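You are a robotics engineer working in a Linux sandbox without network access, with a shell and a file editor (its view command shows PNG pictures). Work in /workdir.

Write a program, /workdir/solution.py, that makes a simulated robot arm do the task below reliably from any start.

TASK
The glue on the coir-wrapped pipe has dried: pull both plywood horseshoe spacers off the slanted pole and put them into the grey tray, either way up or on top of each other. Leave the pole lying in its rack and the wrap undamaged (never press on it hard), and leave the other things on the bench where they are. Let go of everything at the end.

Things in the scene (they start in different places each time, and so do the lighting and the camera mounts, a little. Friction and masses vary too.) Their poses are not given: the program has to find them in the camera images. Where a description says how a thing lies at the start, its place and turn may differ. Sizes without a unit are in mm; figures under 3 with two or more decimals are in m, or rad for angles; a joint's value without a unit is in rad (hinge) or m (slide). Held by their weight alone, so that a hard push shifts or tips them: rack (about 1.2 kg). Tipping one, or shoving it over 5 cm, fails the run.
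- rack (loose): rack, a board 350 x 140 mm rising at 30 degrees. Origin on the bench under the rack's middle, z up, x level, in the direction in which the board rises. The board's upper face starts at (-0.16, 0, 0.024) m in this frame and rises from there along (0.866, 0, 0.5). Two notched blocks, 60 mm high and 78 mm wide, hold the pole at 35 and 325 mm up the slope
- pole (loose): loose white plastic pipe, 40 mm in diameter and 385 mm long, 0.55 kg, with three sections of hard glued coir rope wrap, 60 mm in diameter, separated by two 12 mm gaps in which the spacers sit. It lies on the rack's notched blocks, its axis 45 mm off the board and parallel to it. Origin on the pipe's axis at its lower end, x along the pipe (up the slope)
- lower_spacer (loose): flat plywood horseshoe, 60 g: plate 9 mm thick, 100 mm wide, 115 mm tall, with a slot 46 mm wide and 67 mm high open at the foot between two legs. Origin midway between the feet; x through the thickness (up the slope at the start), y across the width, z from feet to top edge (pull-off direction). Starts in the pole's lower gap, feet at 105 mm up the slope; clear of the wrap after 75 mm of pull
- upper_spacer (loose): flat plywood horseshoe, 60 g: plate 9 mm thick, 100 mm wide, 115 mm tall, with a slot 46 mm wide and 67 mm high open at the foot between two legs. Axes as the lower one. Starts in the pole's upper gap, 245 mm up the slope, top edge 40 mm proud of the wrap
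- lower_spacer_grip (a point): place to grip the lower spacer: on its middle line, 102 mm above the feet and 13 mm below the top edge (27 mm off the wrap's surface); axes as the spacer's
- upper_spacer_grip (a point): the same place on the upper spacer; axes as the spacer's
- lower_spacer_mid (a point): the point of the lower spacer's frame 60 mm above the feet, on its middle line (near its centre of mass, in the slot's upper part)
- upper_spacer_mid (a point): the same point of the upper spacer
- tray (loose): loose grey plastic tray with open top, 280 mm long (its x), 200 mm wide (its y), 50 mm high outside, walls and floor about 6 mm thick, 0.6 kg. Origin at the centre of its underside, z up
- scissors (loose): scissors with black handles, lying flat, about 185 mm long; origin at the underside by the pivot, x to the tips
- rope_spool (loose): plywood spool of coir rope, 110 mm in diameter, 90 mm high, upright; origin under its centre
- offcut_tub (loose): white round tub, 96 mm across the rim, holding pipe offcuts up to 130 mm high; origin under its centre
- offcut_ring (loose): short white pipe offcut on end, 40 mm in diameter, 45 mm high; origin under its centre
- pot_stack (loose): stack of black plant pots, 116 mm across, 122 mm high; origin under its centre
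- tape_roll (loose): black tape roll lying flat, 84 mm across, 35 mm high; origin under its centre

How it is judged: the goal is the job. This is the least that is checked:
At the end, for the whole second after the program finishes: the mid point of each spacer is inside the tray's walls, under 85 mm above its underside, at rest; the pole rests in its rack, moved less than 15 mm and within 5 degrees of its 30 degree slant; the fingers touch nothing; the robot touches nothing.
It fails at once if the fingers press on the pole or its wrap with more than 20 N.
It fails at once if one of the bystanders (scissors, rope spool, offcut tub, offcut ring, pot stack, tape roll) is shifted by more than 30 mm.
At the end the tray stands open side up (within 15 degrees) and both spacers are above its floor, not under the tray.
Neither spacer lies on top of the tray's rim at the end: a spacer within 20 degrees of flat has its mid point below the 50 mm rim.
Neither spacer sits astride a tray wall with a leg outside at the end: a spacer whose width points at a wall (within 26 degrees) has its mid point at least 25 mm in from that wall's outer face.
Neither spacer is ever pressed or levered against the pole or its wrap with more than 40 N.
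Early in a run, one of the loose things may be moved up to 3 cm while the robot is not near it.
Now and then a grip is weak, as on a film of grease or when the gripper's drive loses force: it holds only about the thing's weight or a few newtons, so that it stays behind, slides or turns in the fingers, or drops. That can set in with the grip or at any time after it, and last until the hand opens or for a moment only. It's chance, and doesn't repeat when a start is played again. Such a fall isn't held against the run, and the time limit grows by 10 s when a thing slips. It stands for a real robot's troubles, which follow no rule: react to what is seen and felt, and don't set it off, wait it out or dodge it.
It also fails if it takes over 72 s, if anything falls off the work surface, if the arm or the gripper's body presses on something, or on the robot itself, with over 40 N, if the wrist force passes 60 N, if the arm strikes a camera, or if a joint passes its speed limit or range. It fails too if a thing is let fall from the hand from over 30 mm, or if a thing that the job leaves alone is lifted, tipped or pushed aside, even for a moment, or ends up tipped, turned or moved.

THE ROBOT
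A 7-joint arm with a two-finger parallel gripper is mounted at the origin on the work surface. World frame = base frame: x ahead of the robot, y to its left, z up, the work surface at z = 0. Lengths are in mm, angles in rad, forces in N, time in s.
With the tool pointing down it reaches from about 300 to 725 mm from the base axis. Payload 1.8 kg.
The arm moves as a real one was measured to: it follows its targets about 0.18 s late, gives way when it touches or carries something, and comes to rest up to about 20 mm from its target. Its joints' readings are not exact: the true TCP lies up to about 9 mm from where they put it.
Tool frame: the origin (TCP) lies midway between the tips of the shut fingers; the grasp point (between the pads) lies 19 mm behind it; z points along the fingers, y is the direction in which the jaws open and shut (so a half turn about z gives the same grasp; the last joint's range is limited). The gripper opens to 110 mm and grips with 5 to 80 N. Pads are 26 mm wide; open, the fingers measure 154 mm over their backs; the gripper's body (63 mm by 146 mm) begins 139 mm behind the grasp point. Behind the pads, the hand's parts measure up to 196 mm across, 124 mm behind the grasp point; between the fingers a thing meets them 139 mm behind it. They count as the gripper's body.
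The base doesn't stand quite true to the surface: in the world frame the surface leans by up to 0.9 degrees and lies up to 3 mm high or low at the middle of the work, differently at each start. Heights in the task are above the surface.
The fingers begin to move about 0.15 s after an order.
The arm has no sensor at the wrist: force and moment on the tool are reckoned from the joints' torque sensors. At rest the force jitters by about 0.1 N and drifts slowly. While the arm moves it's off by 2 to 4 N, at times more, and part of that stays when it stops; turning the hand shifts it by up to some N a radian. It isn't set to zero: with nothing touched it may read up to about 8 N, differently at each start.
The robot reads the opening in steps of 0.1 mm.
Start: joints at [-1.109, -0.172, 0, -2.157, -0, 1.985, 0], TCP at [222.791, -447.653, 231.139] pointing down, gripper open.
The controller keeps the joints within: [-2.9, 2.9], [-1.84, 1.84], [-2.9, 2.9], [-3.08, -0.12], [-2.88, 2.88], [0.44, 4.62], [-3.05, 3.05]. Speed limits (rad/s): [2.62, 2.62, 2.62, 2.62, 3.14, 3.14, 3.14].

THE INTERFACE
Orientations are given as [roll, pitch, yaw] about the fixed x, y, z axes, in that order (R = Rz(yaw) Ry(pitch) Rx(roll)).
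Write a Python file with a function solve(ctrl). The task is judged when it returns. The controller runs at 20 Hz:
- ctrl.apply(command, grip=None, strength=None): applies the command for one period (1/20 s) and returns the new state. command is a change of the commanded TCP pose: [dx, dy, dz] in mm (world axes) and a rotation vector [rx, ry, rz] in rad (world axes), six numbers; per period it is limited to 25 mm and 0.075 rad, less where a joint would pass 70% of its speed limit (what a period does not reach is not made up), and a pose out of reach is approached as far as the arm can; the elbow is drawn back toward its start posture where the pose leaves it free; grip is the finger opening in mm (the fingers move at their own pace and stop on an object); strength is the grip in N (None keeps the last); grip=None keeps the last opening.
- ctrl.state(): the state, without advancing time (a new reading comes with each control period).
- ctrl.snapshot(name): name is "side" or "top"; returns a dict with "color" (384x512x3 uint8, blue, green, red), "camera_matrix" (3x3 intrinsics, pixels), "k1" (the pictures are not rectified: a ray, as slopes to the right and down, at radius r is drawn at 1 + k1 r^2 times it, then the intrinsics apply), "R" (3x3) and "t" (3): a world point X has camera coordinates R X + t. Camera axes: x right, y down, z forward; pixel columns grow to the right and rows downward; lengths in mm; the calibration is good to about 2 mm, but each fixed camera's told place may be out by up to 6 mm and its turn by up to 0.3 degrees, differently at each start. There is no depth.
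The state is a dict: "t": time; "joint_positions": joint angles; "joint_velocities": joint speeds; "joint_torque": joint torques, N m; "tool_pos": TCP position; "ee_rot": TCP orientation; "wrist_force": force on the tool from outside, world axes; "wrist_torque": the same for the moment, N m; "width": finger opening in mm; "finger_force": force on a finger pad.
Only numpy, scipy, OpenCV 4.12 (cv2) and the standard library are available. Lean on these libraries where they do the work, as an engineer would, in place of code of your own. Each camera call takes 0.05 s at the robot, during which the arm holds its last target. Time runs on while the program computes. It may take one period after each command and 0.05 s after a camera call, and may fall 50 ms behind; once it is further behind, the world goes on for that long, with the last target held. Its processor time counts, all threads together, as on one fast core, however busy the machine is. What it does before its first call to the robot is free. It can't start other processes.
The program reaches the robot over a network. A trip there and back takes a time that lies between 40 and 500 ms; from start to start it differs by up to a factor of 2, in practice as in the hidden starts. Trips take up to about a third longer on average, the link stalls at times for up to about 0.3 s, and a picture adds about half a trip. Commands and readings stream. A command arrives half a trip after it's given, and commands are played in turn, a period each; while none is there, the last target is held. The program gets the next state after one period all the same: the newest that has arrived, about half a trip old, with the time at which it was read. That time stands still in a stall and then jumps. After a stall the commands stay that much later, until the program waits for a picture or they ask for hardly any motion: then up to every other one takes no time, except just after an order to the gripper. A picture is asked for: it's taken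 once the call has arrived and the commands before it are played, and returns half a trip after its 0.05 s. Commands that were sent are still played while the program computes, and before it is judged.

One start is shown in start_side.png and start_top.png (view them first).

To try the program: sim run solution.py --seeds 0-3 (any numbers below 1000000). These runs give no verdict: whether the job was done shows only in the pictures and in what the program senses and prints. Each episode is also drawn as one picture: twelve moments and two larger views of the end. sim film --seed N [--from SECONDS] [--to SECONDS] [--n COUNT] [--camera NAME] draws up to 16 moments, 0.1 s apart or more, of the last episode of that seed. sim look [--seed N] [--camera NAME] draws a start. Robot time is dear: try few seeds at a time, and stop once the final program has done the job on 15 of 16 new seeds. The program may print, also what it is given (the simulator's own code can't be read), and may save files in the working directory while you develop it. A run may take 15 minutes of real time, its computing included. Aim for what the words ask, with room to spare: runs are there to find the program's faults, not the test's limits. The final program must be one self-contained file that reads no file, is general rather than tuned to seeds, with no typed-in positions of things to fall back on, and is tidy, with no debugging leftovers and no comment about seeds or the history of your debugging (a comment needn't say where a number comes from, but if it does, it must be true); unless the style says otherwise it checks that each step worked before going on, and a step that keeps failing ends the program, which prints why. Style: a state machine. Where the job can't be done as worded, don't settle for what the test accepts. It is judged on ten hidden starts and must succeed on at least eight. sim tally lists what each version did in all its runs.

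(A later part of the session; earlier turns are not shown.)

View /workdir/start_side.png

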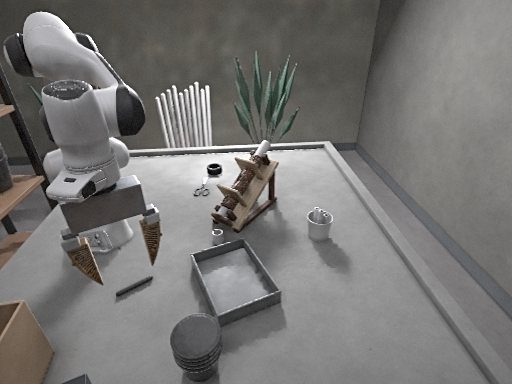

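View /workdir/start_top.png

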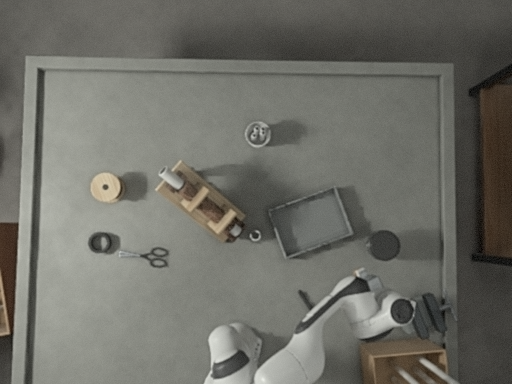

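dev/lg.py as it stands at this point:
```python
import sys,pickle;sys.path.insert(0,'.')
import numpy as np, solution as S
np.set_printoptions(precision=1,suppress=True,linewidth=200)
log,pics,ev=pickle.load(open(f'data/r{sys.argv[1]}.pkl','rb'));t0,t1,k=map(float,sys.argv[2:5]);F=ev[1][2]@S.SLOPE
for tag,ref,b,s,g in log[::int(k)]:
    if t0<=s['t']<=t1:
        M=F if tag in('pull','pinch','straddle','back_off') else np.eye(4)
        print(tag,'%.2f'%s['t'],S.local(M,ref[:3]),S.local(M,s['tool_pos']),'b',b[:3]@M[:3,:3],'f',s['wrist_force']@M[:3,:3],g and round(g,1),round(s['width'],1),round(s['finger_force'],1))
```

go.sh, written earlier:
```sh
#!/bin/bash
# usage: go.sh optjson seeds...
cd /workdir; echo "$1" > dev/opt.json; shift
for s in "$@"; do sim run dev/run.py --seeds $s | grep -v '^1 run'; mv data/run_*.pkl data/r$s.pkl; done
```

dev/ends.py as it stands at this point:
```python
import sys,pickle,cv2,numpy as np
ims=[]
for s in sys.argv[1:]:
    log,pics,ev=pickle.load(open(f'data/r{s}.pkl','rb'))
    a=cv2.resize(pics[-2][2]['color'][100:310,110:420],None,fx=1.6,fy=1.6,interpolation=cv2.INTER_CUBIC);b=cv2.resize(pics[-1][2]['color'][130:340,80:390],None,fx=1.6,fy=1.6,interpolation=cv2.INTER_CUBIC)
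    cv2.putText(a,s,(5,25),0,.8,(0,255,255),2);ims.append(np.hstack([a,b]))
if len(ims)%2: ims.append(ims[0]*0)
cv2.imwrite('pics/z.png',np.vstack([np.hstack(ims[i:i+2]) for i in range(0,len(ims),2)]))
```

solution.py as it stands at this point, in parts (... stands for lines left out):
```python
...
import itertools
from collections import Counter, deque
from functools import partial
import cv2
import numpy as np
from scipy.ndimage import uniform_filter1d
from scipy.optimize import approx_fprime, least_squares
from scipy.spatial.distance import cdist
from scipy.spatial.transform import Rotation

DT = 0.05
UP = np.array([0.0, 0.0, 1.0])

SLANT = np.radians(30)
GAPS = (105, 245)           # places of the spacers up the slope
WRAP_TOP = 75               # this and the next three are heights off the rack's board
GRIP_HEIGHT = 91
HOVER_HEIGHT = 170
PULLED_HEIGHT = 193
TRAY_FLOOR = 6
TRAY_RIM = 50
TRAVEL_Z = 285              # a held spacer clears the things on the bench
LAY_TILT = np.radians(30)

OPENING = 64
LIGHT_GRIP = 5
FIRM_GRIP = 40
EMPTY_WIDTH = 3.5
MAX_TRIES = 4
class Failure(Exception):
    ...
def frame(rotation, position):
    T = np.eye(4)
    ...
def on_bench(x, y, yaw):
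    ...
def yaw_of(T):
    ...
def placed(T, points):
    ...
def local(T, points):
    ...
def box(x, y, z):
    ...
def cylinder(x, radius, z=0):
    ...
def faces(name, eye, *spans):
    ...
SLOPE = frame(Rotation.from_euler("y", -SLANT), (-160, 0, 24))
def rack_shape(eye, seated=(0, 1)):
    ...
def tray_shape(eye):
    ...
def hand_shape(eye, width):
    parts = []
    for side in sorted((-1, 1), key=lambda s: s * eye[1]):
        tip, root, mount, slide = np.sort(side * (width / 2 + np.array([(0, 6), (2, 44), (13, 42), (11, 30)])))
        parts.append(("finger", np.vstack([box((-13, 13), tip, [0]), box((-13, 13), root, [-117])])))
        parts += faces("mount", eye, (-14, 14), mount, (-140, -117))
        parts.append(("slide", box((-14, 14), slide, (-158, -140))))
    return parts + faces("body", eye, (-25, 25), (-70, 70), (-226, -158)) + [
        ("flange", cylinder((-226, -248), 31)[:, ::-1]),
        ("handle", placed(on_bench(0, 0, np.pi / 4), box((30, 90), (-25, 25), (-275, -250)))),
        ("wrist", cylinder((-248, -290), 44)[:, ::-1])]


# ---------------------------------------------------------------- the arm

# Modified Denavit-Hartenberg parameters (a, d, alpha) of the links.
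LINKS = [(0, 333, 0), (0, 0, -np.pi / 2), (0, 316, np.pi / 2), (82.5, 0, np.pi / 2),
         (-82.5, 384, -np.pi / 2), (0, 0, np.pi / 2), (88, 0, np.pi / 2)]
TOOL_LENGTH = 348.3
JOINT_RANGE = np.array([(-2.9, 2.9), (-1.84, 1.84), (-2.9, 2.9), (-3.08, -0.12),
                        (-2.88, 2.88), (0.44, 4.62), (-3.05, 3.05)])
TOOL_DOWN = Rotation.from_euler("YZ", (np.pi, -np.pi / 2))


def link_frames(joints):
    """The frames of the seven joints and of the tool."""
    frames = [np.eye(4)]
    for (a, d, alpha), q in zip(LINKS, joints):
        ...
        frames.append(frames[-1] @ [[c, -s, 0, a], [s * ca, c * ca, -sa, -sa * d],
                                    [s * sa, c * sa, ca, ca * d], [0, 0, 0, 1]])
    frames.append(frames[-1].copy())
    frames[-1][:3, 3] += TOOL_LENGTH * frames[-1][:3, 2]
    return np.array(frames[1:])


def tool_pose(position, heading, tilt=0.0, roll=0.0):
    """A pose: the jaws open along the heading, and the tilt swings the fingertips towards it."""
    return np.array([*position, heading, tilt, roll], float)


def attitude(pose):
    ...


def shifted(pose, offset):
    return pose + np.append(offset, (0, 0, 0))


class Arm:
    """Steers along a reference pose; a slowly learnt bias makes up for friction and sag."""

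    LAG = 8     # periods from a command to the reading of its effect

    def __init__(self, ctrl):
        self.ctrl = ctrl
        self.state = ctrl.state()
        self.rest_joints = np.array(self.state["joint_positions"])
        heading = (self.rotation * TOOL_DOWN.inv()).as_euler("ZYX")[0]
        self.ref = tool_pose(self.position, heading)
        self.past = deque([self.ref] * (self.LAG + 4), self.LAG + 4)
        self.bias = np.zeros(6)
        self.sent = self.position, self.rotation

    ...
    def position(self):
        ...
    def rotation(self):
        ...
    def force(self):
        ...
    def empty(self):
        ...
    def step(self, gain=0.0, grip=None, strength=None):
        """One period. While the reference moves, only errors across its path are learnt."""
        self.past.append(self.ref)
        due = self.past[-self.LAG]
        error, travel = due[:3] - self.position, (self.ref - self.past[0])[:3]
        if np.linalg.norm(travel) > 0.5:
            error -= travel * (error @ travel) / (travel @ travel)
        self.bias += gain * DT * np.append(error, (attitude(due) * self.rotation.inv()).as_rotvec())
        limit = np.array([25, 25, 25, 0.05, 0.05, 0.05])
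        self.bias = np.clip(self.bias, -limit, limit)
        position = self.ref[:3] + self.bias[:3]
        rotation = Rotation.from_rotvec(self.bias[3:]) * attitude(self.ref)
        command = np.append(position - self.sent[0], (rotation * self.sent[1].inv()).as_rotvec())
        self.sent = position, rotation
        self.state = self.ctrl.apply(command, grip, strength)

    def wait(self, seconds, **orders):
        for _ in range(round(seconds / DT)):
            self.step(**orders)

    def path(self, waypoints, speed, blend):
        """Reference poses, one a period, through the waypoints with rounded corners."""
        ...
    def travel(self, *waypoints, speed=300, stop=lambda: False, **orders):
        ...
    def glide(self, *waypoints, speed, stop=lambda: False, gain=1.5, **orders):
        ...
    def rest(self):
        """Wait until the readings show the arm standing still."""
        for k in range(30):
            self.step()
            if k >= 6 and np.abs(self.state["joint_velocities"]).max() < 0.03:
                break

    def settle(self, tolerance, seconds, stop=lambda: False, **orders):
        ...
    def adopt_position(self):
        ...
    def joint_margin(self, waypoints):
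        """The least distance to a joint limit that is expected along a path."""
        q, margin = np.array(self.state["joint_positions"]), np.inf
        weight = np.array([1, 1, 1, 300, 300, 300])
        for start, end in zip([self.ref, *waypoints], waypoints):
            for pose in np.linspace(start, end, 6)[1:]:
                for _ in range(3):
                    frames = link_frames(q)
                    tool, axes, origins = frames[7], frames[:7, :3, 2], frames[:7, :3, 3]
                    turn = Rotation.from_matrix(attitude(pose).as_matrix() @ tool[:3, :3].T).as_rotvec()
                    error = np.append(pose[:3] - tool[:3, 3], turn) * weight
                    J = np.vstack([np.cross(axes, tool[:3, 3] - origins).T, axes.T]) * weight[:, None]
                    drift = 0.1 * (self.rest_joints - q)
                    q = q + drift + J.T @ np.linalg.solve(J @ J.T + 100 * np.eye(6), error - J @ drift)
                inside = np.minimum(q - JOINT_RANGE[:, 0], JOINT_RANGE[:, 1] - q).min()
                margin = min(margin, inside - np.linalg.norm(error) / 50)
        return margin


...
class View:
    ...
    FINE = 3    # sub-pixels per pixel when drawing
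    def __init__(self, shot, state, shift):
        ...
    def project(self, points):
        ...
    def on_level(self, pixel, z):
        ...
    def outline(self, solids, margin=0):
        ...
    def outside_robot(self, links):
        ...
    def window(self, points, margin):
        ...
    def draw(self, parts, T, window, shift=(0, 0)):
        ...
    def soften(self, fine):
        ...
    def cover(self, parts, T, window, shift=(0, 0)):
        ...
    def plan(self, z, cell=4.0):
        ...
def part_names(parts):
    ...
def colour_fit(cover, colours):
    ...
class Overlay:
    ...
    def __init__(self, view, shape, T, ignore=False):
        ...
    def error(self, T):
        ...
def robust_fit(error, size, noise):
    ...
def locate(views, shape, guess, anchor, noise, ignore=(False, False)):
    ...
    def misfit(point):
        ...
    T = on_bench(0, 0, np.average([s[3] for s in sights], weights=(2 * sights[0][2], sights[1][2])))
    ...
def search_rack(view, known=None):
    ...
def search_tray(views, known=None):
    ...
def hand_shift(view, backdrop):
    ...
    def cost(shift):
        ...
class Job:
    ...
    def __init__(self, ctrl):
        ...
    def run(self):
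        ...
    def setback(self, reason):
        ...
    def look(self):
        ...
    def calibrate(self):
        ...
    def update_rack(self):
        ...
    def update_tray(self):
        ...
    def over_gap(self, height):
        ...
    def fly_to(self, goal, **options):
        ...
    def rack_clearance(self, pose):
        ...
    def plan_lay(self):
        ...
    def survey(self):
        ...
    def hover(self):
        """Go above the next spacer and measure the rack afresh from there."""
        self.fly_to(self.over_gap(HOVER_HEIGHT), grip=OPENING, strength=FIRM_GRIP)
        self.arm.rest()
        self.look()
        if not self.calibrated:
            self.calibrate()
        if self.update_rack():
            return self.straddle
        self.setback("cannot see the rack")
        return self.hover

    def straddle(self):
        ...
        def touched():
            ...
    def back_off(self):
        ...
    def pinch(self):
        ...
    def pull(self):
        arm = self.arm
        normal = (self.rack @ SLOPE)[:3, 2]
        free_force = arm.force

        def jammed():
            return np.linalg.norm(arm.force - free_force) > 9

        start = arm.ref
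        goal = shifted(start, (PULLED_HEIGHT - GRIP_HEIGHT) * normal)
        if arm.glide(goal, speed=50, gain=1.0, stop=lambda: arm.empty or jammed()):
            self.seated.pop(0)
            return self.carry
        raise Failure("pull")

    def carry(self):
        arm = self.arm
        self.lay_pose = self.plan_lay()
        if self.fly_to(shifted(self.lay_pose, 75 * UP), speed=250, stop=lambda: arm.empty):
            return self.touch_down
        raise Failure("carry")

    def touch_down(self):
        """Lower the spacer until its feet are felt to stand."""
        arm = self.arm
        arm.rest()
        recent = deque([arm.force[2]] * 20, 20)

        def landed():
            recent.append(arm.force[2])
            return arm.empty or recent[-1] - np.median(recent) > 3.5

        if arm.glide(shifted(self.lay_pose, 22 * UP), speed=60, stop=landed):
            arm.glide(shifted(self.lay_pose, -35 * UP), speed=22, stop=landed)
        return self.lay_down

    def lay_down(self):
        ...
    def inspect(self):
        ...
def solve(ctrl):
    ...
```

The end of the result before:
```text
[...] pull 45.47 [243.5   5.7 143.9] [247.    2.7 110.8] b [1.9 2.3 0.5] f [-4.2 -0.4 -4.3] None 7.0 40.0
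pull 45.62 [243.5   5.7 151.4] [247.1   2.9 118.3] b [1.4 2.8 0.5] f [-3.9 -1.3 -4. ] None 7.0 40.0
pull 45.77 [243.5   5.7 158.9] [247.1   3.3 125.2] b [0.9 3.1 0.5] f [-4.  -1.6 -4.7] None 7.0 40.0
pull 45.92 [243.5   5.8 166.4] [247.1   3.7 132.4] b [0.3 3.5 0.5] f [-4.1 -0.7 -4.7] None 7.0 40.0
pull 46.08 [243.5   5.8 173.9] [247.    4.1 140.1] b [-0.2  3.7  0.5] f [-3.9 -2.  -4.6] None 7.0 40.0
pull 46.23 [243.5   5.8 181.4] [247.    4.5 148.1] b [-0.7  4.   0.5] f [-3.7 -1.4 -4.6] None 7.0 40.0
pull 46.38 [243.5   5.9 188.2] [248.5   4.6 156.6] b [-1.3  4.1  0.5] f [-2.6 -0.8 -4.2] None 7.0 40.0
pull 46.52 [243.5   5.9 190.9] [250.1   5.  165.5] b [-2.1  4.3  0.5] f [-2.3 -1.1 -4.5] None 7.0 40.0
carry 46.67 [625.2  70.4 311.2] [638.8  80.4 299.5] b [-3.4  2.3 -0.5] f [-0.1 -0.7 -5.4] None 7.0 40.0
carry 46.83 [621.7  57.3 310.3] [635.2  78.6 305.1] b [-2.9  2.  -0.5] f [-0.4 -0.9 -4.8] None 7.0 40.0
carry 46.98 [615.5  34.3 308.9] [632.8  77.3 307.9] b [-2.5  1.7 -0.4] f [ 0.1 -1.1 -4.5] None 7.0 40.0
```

```bash
cd /workdir; python3 - <<'E'
s=open('solution.py').read()
def rep(a,b,n=1):
    global s
    assert s.count(a)>=1,a
    s=s.replace(a,b)
rep("GRIP_HEIGHT = 91","GRIP_HEIGHT = 93")
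rep("PULLED_HEIGHT = 193","PULLED_HEIGHT = 203")
rep("WRAP_TOP = 75               # this and the next three are heights off the rack's board\nGRIP_HEIGHT = 93","GRIP_HEIGHT = 93            # this and the next two: the fingertips' height off the rack's board")
rep('''TOOL_DOWN =''','''JOINT_FRICTION = np.array([3, 7, 4, 4, 11, 20, 21]) * 1e-3     # how far a moving joint trails its target
JOINT_SAG = np.array([0, -8, 0, 2, 0, -8, 0]) * 1e-3
TOOL_DOWN =''')
rep('''def tool_pose(''','''def jacobian(frames):
    axes, origins = frames[:7, :3, 2], frames[:7, :3, 3]
    return np.vstack([np.cross(axes, frames[7, :3, 3] - origins).T, axes.T])


def joint_step(J, twist):
    """The smallest change of the joints that moves the tool by a twist (damped least squares)."""
    return J.T @ np.linalg.solve(J @ J.T + np.diag([100] * 3 + [1e-3] * 3), twist)


def tool_pose(''')
rep('''"""Steers along a reference pose; a slowly learnt bias makes up for friction and sag."""''','''"""Steers along a reference pose, leading it by the joints' friction and by a learnt bias."""''')
rep('''        self.bias = np.zeros(6)
''','''        self.bias = np.zeros(6)
        self.joint_directions = np.zeros(7)
''')
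rep('''        position = self.ref[:3] + self.bias[:3]
        rotation = Rotation.from_rotvec(self.bias[3:]) * attitude(self.ref)
''','''        lead = self.bias + self.friction_lead()
        position = self.ref[:3] + lead[:3]
        rotation = Rotation.from_rotvec(lead[3:]) * attitude(self.ref)
''')
rep('''    def wait(self''','''    def friction_lead(self):
        J = jacobian(link_frames(self.state["joint_positions"]))
        before = self.past[-2]
        twist = np.append((self.ref - before)[:3], (attitude(self.ref) * attitude(before).inv()).as_rotvec())
        change = np.clip(joint_step(J, twist) / 0.002, -0.5, 0.5)
        self.joint_directions = np.clip(self.joint_directions + change, -1, 1)
        return J @ (JOINT_SAG + JOINT_FRICTION * self.joint_directions)

    def wait(self''')
rep('''        for k in range(30):
            self.step()
            if k >= 6 and np.abs(self.state["joint_velocities"]).max() < 0.03:
                break
''','''        trail = deque(maxlen=4)
        for k in range(30):
            self.step()
            if not trail or self.state["t"] > trail[-1][0]:
                trail.append((self.state["t"], self.position))
            if k >= 6 and len(trail) == 4 and np.linalg.norm(trail[-1][1] - trail[0][1]) < 2:
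                break
''')
a=s.index("        weight = np.array([1, 1, 1, 300");b=s.index("        return margin\n")
s=s[:a]+'''        for start, end in zip([self.ref, *waypoints], waypoints):
            for pose in np.linspace(start, end, 6)[1:]:
                for _ in range(3):
                    frames = link_frames(q)
                    turn = Rotation.from_matrix(attitude(pose).as_matrix() @ frames[7, :3, :3].T).as_rotvec()
                    error = np.append(pose[:3] - frames[7, :3, 3], turn)
                    J, drift = jacobian(frames), 0.1 * (self.rest_joints - q)
                    q = q + drift + joint_step(J, error - J @ drift)
                inside = np.minimum(q - JOINT_RANGE[:, 0], JOINT_RANGE[:, 1] - q).min()
                margin = min(margin, inside - np.linalg.norm(error[:3]) / 50)
'''+s[b:]
rep('''        raise Failure("pull")''','''        self.seated.pop(0)
        return self.lost''')
rep('''        raise Failure("carry")''','''        return self.lost

    def lost(self):
        self.arm.wait(0.5)
        self.fly_to(self.park)
        self.arm.rest()
        self.look()
        return self.hover if self.seated else None''')
rep('''        arm.rest()
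        recent''','''        arm.wait(0.3)
        recent''')
open('solution.py','w').write(s)
E
dev/go.sh '{"drop":[["carry",1,3],["pull",2,40]]}' 4;dev/go.sh '{"drop":[["carry",1,12],["carry",2,8]]}' 5;dev/go.sh '{"drop":[["pull",1,36],["carry",1,16]]}' 6; python3 dev/ends.py 4 5 6
```

View /workdir/pics/z.png

```text
seed 4: ran (35.7 s, 1.44 s of it while the program computed)
  peaks (forces smoothed over 0.04 s; joint_speed as a share of its limit): {'wrist_N': 6.3, 'joint_speed': 0.29}
  printed:
    survey 1.1 rack[603.7 106.3  -1.3] 28.3 tray[ 539.5 -260.7    4.2] sh[0. 0. 0. 0.]
    hover 5.3 rack[613.4 102.5   1.1] 28.0 tray[ 539.5 -260.7    4.2] sh[-1.   3.  -2.   0.2]
    straddle 10.2 at[107.3  -1.3  92.6] f[-0.4 -1.3 -2.1][1.4 1.  1.5] w63.9 ff0
    pinch 12.2 at[107.2  -1.5  92.1] f[-0.9 -0.  -0.1][-0.1  1.8  6. ] w7.0 ff40
    pull 14.7 at[104.1  -1.  186.2] f[-0.  -2.2 -7.7][3.  0.1 0.2] w7.0 ff40
    carry 15.2
    lost 19.0
    hover 22.6 rack[612.5 104.2  -0.1] 27.7 tray[ 564.  -269.2    5.4] sh[-1.   3.  -2.   0.2]
    straddle 25.8 at[244.7  -1.2  95.5] f[-1.8 -1.  -1.2][0.6 0.  1.6] w63.9 ff0
    pinch 27.8 at[247.1  -0.2  96. ] f[-0.2 -0.4 -2. ][2.9 0.6 0.4] w6.8 ff40
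    pull 30.1 at[246.   -1.8 181.9] f[-3.8 -0.8 -2.6][0.9 1.9 0.4] w0.4 ff0
    lost 34.3
seed 4 drawn, picture: /workdir/pics/film_18_4.png
seed 5: ran (38.19 s, 1.35 s of it while the program computed)
  peaks (forces smoothed over 0.04 s; joint_speed as a share of its limit): {'wrist_N': 5.03, 'joint_speed': 0.32}
  printed:
    survey 1.0 rack[594.1 278.9   3.3] 35.8 tray[ 595.1 -281.7   -0.4] sh[0. 0. 0. 0.]
    hover 5.4 rack[599.3 275.1   2.2] 36.0 tray[ 595.1 -281.7   -0.4] sh[-0.5  0.5 -2.2 -0.5]
    straddle 10.2 at[107.1  -0.3  92.4] f[-1.8 -0.  -1.8][1.  1.6 0.3] w63.9 ff0
    pinch 12.2 at[108.4  -0.7  92.4] f[-0.5 -0.3 -0.3][0.1 0.4 2.7] w7.0 ff40
    pull 14.8 at[104.1   0.1 184.7] f[-0.8 -1.6 -6.1][1.8 0.3 1.8] w7.0 ff40
    carry 15.7
    lost 19.5
    hover 23.5 rack[604.  266.3   7.1] 40.8 tray[ 575.4 -269.7   -1.8] sh[-0.5  0.5 -2.2 -0.5]
    straddle 27.3 at[246.4  -0.1  95.5] f[-1.5 -1.7 -0.4][-0.2  0.4  1.9] w63.9 ff0
    pinch 29.3 at[247.2  -0.3  93.7] f[-0.1 -0.3 -2. ][1.6 0.6 0.3] w7.1 ff40
    pull 31.8 at[247.3  -4.9 190. ] f[-1.4 -1.1 -5.5][2.9 1.2 0.1] w6.8 ff40
    carry 32.5
    lost 36.8
seed 5 drawn, picture: /workdir/pics/film_19_5.png
seed 6: ran (37.63 s, 1.43 s of it while the program computed)
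  peaks (forces smoothed over 0.04 s; joint_speed as a share of its limit): {'wrist_N': 5.42, 'joint_speed': 0.29}
  printed:
    survey 0.9 rack[615.3 209.2   4.7] 39.1 tray[ 506.6 -297.8    7. ] sh[0. 0. 0. 0.]
    hover 5.3 rack[618.9 209.3   2.8] 39.4 tray[ 506.6 -297.8    7. ] sh[ 0.   1.  -0.5 -0.5]
    straddle 10.2 at[107.4  -0.2  92.5] f[-0.8 -0.3 -0.3][1.5 1.5 1.4] w63.9 ff0
    pinch 12.2 at[108.6   0.   92.4] f[-1.5  0.1 -0.2][0.1 1.  2.9] w6.8 ff40
    pull 14.3 at[107.3   1.  158.2] f[-0.2 -2.2 -5.9][3.2 0.6 2.7] w0.4 ff40
    lost 18.6
    hover 22.8 rack[621.5 203.9   5.4] 42.2 tray[ 533.5 -303.1    5.9] sh[ 0.   1.  -0.5 -0.5]
    straddle 26.8 at[245.9  -0.5  95.5] f[-0.8 -1.6 -0.2][1.  0.7 2. ] w63.9 ff0
    pinch 28.8 at[249.    0.   93.7] f[ 0.1 -0.9 -1.1][2.7 0.1 0.5] w6.8 ff40
    pull 31.3 at[247.4  -0.7 186.3] f[-1.5 -0.5 -3.8][ 1.9  1.6 -0. ] w6.8 ff40
    carry 32.4
    lost 36.3
seed 6 drawn, picture: /workdir/pics/film_20_6.png
```

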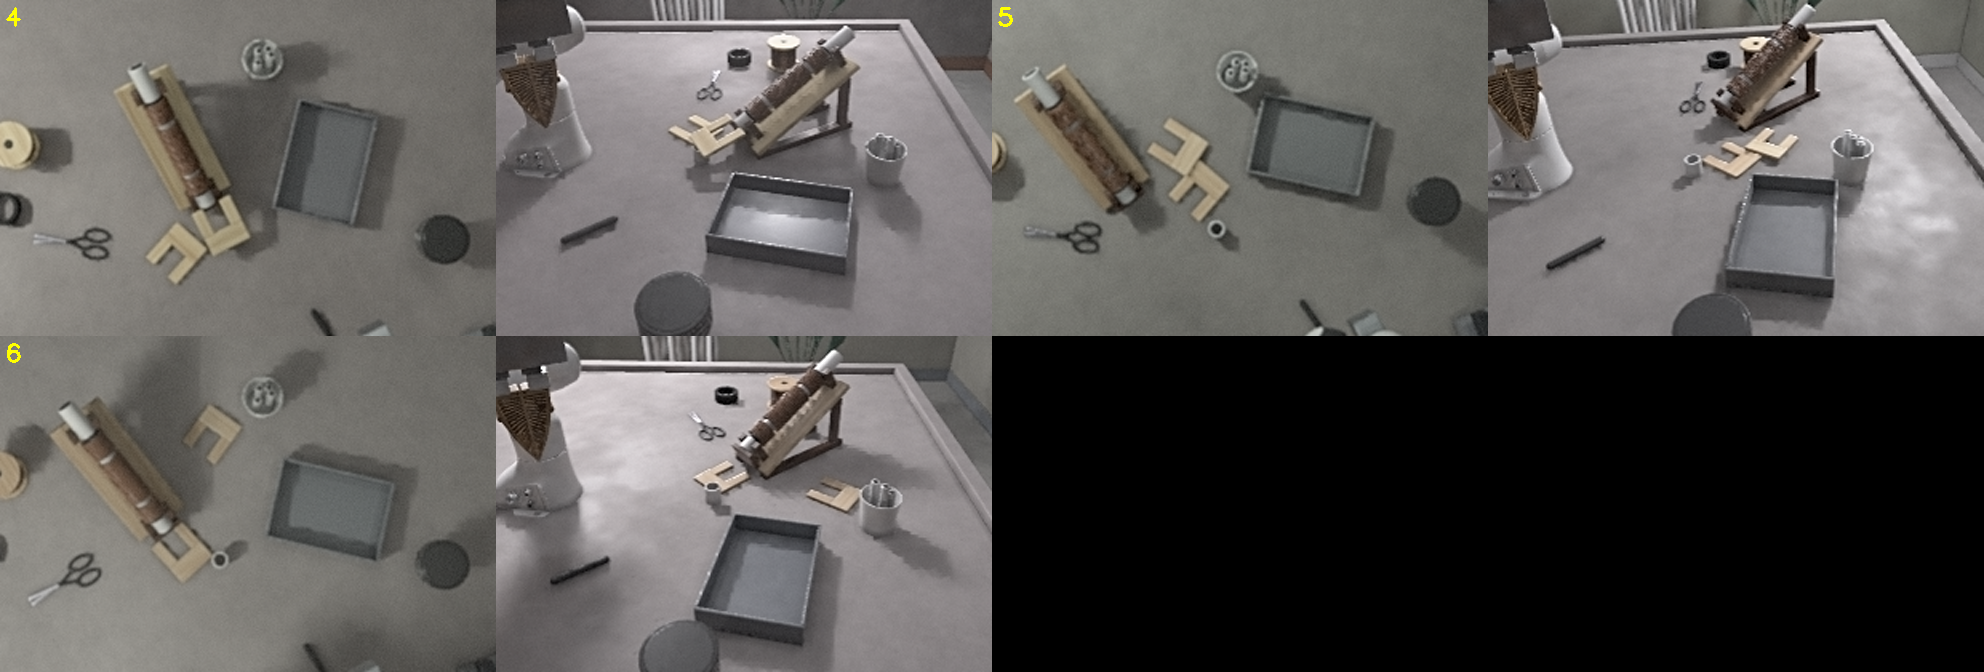

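```bash
cd /workdir; python3 dev/lg.py 4 5.3 14.5 3; cat > dev/seq.py <<'E'
import sys,pickle,cv2,numpy as np
sys.path.insert(0,'.');import solution as S
from functools import partial
rows=[]
for s in sys.argv[1:]:
    log,pics,ev=pickle.load(open(f'data/r{s}.pkl','rb'));F=ev[1][2];sh=ev[1][4]
    for k in(0,1):
        row=[]
        for tag,n,shot,st in pics[k::2][:6]:
            v=S.View(shot,st,sh[k]);c=v.project(S.placed(F,(-10,0,130)));im=cv2.resize(cv2.getRectSubPix(shot['color'],(120,120),tuple(map(float,c))),(330,330),interpolation=cv2.INTER_CUBIC)
            for X in S.placed(F@S.SLOPE,np.vstack([S.box((0,350),(-70,70),[0]),S.box(S.GAPS,(-50,50),[115]),[(395,0,45)]])): cv2.circle(im,tuple(np.int32((v.project(X)-c+60)*2.75)),2,(0,0,255),-1)
            cv2.putText(im,f"{tag} {st['t']:.0f}",(5,20),0,.6,(0,255,255),1);row.append(im)
        rows.append(np.hstack(row+[row[0]*0]*(6-len(row))))
cv2.imwrite('pics/z.png',np.vstack(rows))
E
python3 dev/seq.py 5 6
```

View /workdir/pics/z.png

```text
straddle 5.46 [ 98.    6.9 170.7] [ 99.8  10.4 173. ] b [-0.3 -0.5 -0. ] f [-4.1  1.1 -0.8] None 63.9 0.0
straddle 5.61 [ 99.2   5.7 164.6] [ 99.7  10.2 173. ] b [-0.8 -1.2  0. ] f [-4.1  1.3 -0.9] None 63.9 0.0
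straddle 5.76 [101.2   3.8 154.5] [100.4   8.9 172.9] b [-1.3 -1.8  0. ] f [-4.5  1.7 -0.8] None 63.9 0.0
straddle 5.91 [103.2   1.8 144.3] [103.5   6.2 170.2] b [-2.1 -2.  -0.1] f [-4.5  1.8  0.3] None 63.9 0.0
straddle 6.05 [104.7   0.3 136.7] [105.    4.2 162.8] b [-3.3 -1.8 -0.3] f [-4.2  1.7 -1. ] None 63.9 0.0
straddle 6.21 [105.  -0. 135.] [103.7   2.4 151.5] b [-4.3 -1.6 -0.6] f [-4.   0.8 -1. ] None 63.9 0.0
straddle 6.35 [105.   -0.  132.9] [101.    1.7 142.1] b [-4.4 -1.5 -0.6] f [-4.6 -0.1  0.4] None 63.9 0.0
straddle 6.50 [105.  -0. 128.] [ 98.6   1.7 136.7] b [-3.4 -1.7 -0.5] f [-4.6  0.3  0.4] None 63.9 0.0
straddle 6.65 [105.   -0.  122.8] [ 99.1   1.3 135.2] b [-2.  -2.1 -0.4] f [-4.6  0.1  1.1] None 63.9 0.0
straddle 6.80 [105.   -0.  117.5] [100.9   1.1 133. ] b [-0.8 -2.3 -0.4] f [-4.3  0.1  0.8] None 63.9 0.0
straddle 6.96 [105.   -0.  112.3] [102.2   1.2 128.3] b [ 0.  -2.6 -0.4] f [-4.1 -0.4  0.5] None 63.9 0.0
straddle 7.10 [105.  -0. 107.] [102.9   0.9 123.1] b [ 0.6 -2.9 -0.4] f [-4.2 -0.   0.6] None 63.9 0.0
straddle 7.25 [105.   -0.  101.8] [103.5   0.5 117.7] b [ 1.  -3.  -0.4] f [-3.6  0.1 -0.1] None 63.9 0.0
straddle 7.38 [105.   -0.   96.5] [103.8  -0.2 113. ] b [ 1.3 -3.1 -0.4] f [-3.1  0.5 -0.5] None 63.9 0.0
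straddle 7.55 [105.   -0.   93.4] [103.9  -1.5 107.6] b [ 1.5 -3.  -0.4] f [-3.9  0.9 -0.5] None 63.9 0.0
straddle 7.70 [105.  -0.  93.] [103.6  -2.8 102.7] b [ 1.8 -2.5 -0.4] f [-4.7  0.9 -1.2] None 63.9 0.0
straddle 7.86 [105.  -0.  93.] [103.2  -3.4  98.6] b [ 2.2 -1.8 -0.4] f [-3.8  0.9 -2. ] None 63.9 0.0
straddle 8.00 [105.  -0.  93.] [103.6  -3.1  96.8] b [ 2.5 -1.  -0.4] f [-3.7  1.3 -2.2] None 63.9 0.0
straddle 8.14 [105.  -0.  93.] [104.6  -2.4  96.6] b [ 2.8 -0.4 -1. ] f [-3.9  1.1 -2.2] None 63.9 0.0
straddle 8.30 [105.  -0.  93.] [105.8  -1.6  96.5] b [ 2.8  0.1 -1.8] f [-3.6  1.6 -2.3] None 63.9 0.0
straddle 8.45 [105.  -0.  93.] [107.1  -0.9  96.5] b [ 2.5  0.4 -2.6] f [-3.9  1.6 -2.5] None 63.9 0.0
straddle 8.61 [105.  -0.  93.] [108.3  -0.2  96.2] b [ 1.9  0.5 -3.3] f [-3.9  1.3 -2.5] None 63.9 0.0
straddle 8.75 [105.  -0.  93.] [108.7   0.1  95.5] b [ 1.2  0.6 -4. ] f [-4.1  1.  -2.4] None 63.9 0.0
straddle 8.89 [105.  -0.  93.] [108.6   0.1  94.7] b [ 0.3  0.5 -4.5] f [-3.9  0.8 -2.1] None 63.9 0.0
straddle 9.06 [105.  -0.  93.] [108.2  -0.2  93.8] b [-0.5  0.5 -4.8] f [-4.1  0.7 -1.9] None 63.9 0.0
straddle 9.20 [105.  -0.  93.] [107.8  -0.5  93.2] b [-1.2  0.6 -5. ] f [-3.8  1.  -1.5] None 63.9 0.0
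straddle 9.35 [105.  -0.  93.] [107.5  -0.9  92.8] b [-1.8  0.7 -5. ] f [-4.   0.9 -1.3] None 63.9 0.0
straddle 9.51 [105.  -0.  93.] [107.3  -1.2  92.6] b [-2.3  0.9 -4.9] f [-3.8  1.  -1.1] None 63.9 0.0
straddle 9.65 [105.  -0.  93.] [107.3  -1.3  92.6] b [-2.8  1.2 -4.8] f [-3.7  0.8 -1.2] None 63.9 0.0
pinch 10.38 [105.  -0.  93.] [107.6  -1.1  92.5] b [-2.8  1.2 -4.8] f [-3.8  0.8 -1.2] 30 63.9 0.0
pinch 10.54 [105.  -0.  93.] [107.6  -1.2  92.5] b [-2.8  1.2 -4.8] f [-3.8  0.8 -1.2] 28.5 57.3 0.0
pinch 10.68 [105.  -0.  93.] [107.6  -1.3  92.5] b [-2.8  1.2 -4.8] f [-3.8  0.9 -1.3] 24.0 31.8 0.0
pinch 10.83 [105.  -0.  93.] [107.6  -1.4  92.5] b [-2.8  1.2 -4.8] f [-3.9  0.9 -1.3] 19.5 28.6 0.0
pinch 10.99 [105.  -0.  93.] [107.5  -1.4  92.4] b [-2.8  1.2 -4.8] f [-3.8  1.  -1.2] 15.0 23.8 0.0
pinch 11.13 [105.  -0.  93.] [107.5  -1.4  92.3] b [-2.8  1.2 -4.8] f [-3.8  1.  -1.2] 10.5 19.6 0.0
pinch 11.28 [105.  -0.  93.] [107.5  -1.4  92.3] b [-2.8  1.2 -4.8] f [-3.9  1.1 -1.1] 6.0 15.1 0.0
pinch 11.44 [105.  -0.  93.] [107.4  -1.5  92.2] b [-2.8  1.2 -4.8] f [-3.9  1.2 -1. ] 1.5 10.3 0.0
pinch 11.59 [105.  -0.  93.] [107.2  -1.5  92.1] b [-2.8  1.2 -4.8] f [-4.2  1.6  0.9] 0 8.7 5.0
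pinch 11.73 [105.  -0.  93.] [107.2  -1.5  92.1] b [-2.8  1.2 -4.8] f [-4.1  1.8  1.7] 0 8.7 5.0
pinch 11.89 [105.  -0.  93.] [107.3  -1.5  92.1] b [-2.8  1.2 -4.8] f [-4.7  2.1  3.7] 0 7.0 40.0
pinch 12.03 [105.  -0.  93.] [107.2  -1.5  92. ] b [-2.8  1.2 -4.8] f [-4.3  2.5  4.7] 0 7.0 40.0
pinch 12.18 [105.  -0.  93.] [107.3  -1.5  92.1] b [-2.8  1.2 -4.8] f [-4.4  2.6  4.7] 0 7.0 40.0
pull 12.33 [107.2  -1.5  92.6] [107.3  -1.5  92.1] b [-5.1  2.7 -3.9] f [-4.4  2.6  4.8] None 7.0 40.0
pull 12.48 [107.2  -1.5  97.1] [107.3  -1.5  92. ] b [-5.1  2.7 -3.9] f [-4.4  2.7  4.8] None 7.0 40.0
pull 12.62 [107.2  -1.5 104.6] [107.1  -1.6  92.1] b [-5.1  2.7 -3.9] f [-3.1  1.8  1.4] None 7.0 40.0
pull 12.78 [107.2  -1.5 112.1] [106.8  -1.5  92.3] b [-5.   2.7 -3.9] f [-1.6  0.8 -2.8] None 7.0 40.0
pull 12.93 [107.2  -1.5 119.6] [107.2   0.1  94.7] b [-5.   2.7 -3.9] f [-2.8  0.7 -2.4] None 7.0 40.0
pull 13.09 [107.2  -1.5 127.1] [107.4   2.1 100.7] b [-5.   2.3 -3.9] f [-2.9  1.2 -2.5] None 7.0 40.0
pull 13.23 [107.2  -1.5 134.6] [107.3   2.4 108.2] b [-5.   1.8 -3.9] f [-2.5  1.6 -2. ] None 7.0 40.0
pull 13.39 [107.2  -1.5 142.1] [107.1   2.1 117. ] b [-5.   1.2 -3.9] f [-1.9  1.7 -2. ] None 7.0 40.0
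pull 13.53 [107.2  -1.5 149.6] [106.9   1.9 124.6] b [-5.   0.7 -3.9] f [-3.1  1.8 -2.4] None 7.0 40.0
pull 13.68 [107.2  -1.5 157.1] [106.7   1.7 132.2] b [-4.9  0.2 -3.9] f [-2.4  2.5 -2.5] None 7.0 40.0
pull 13.83 [107.2  -1.5 164.6] [106.6   1.4 139.8] b [-4.8 -0.3 -3.9] f [-2.4  1.7 -2.9] None 7.0 40.0
pull 13.99 [107.2  -1.5 172.1] [106.4   1.1 147.8] b [-4.7 -0.7 -3.9] f [-2.6  1.3 -3. ] None 7.0 40.0
pull 14.13 [107.2  -1.5 179.6] [106.2   0.8 155. ] b [-4.6 -1.1 -3.9] f [-2.8  1.4 -2.1] None 7.0 40.0
pull 14.28 [107.2  -1.5 187.1] [104.6   0.6 162.4] b [-4.4 -1.4 -3.9] f [-4.2  1.6 -2.2] None 7.0 40.0
pull 14.44 [107.2  -1.5 194.6] [103.4  -0.2 170.4] b [-3.9 -1.7 -3.9] f [-3.8  1.5 -2.2] None 7.0 40.0
```

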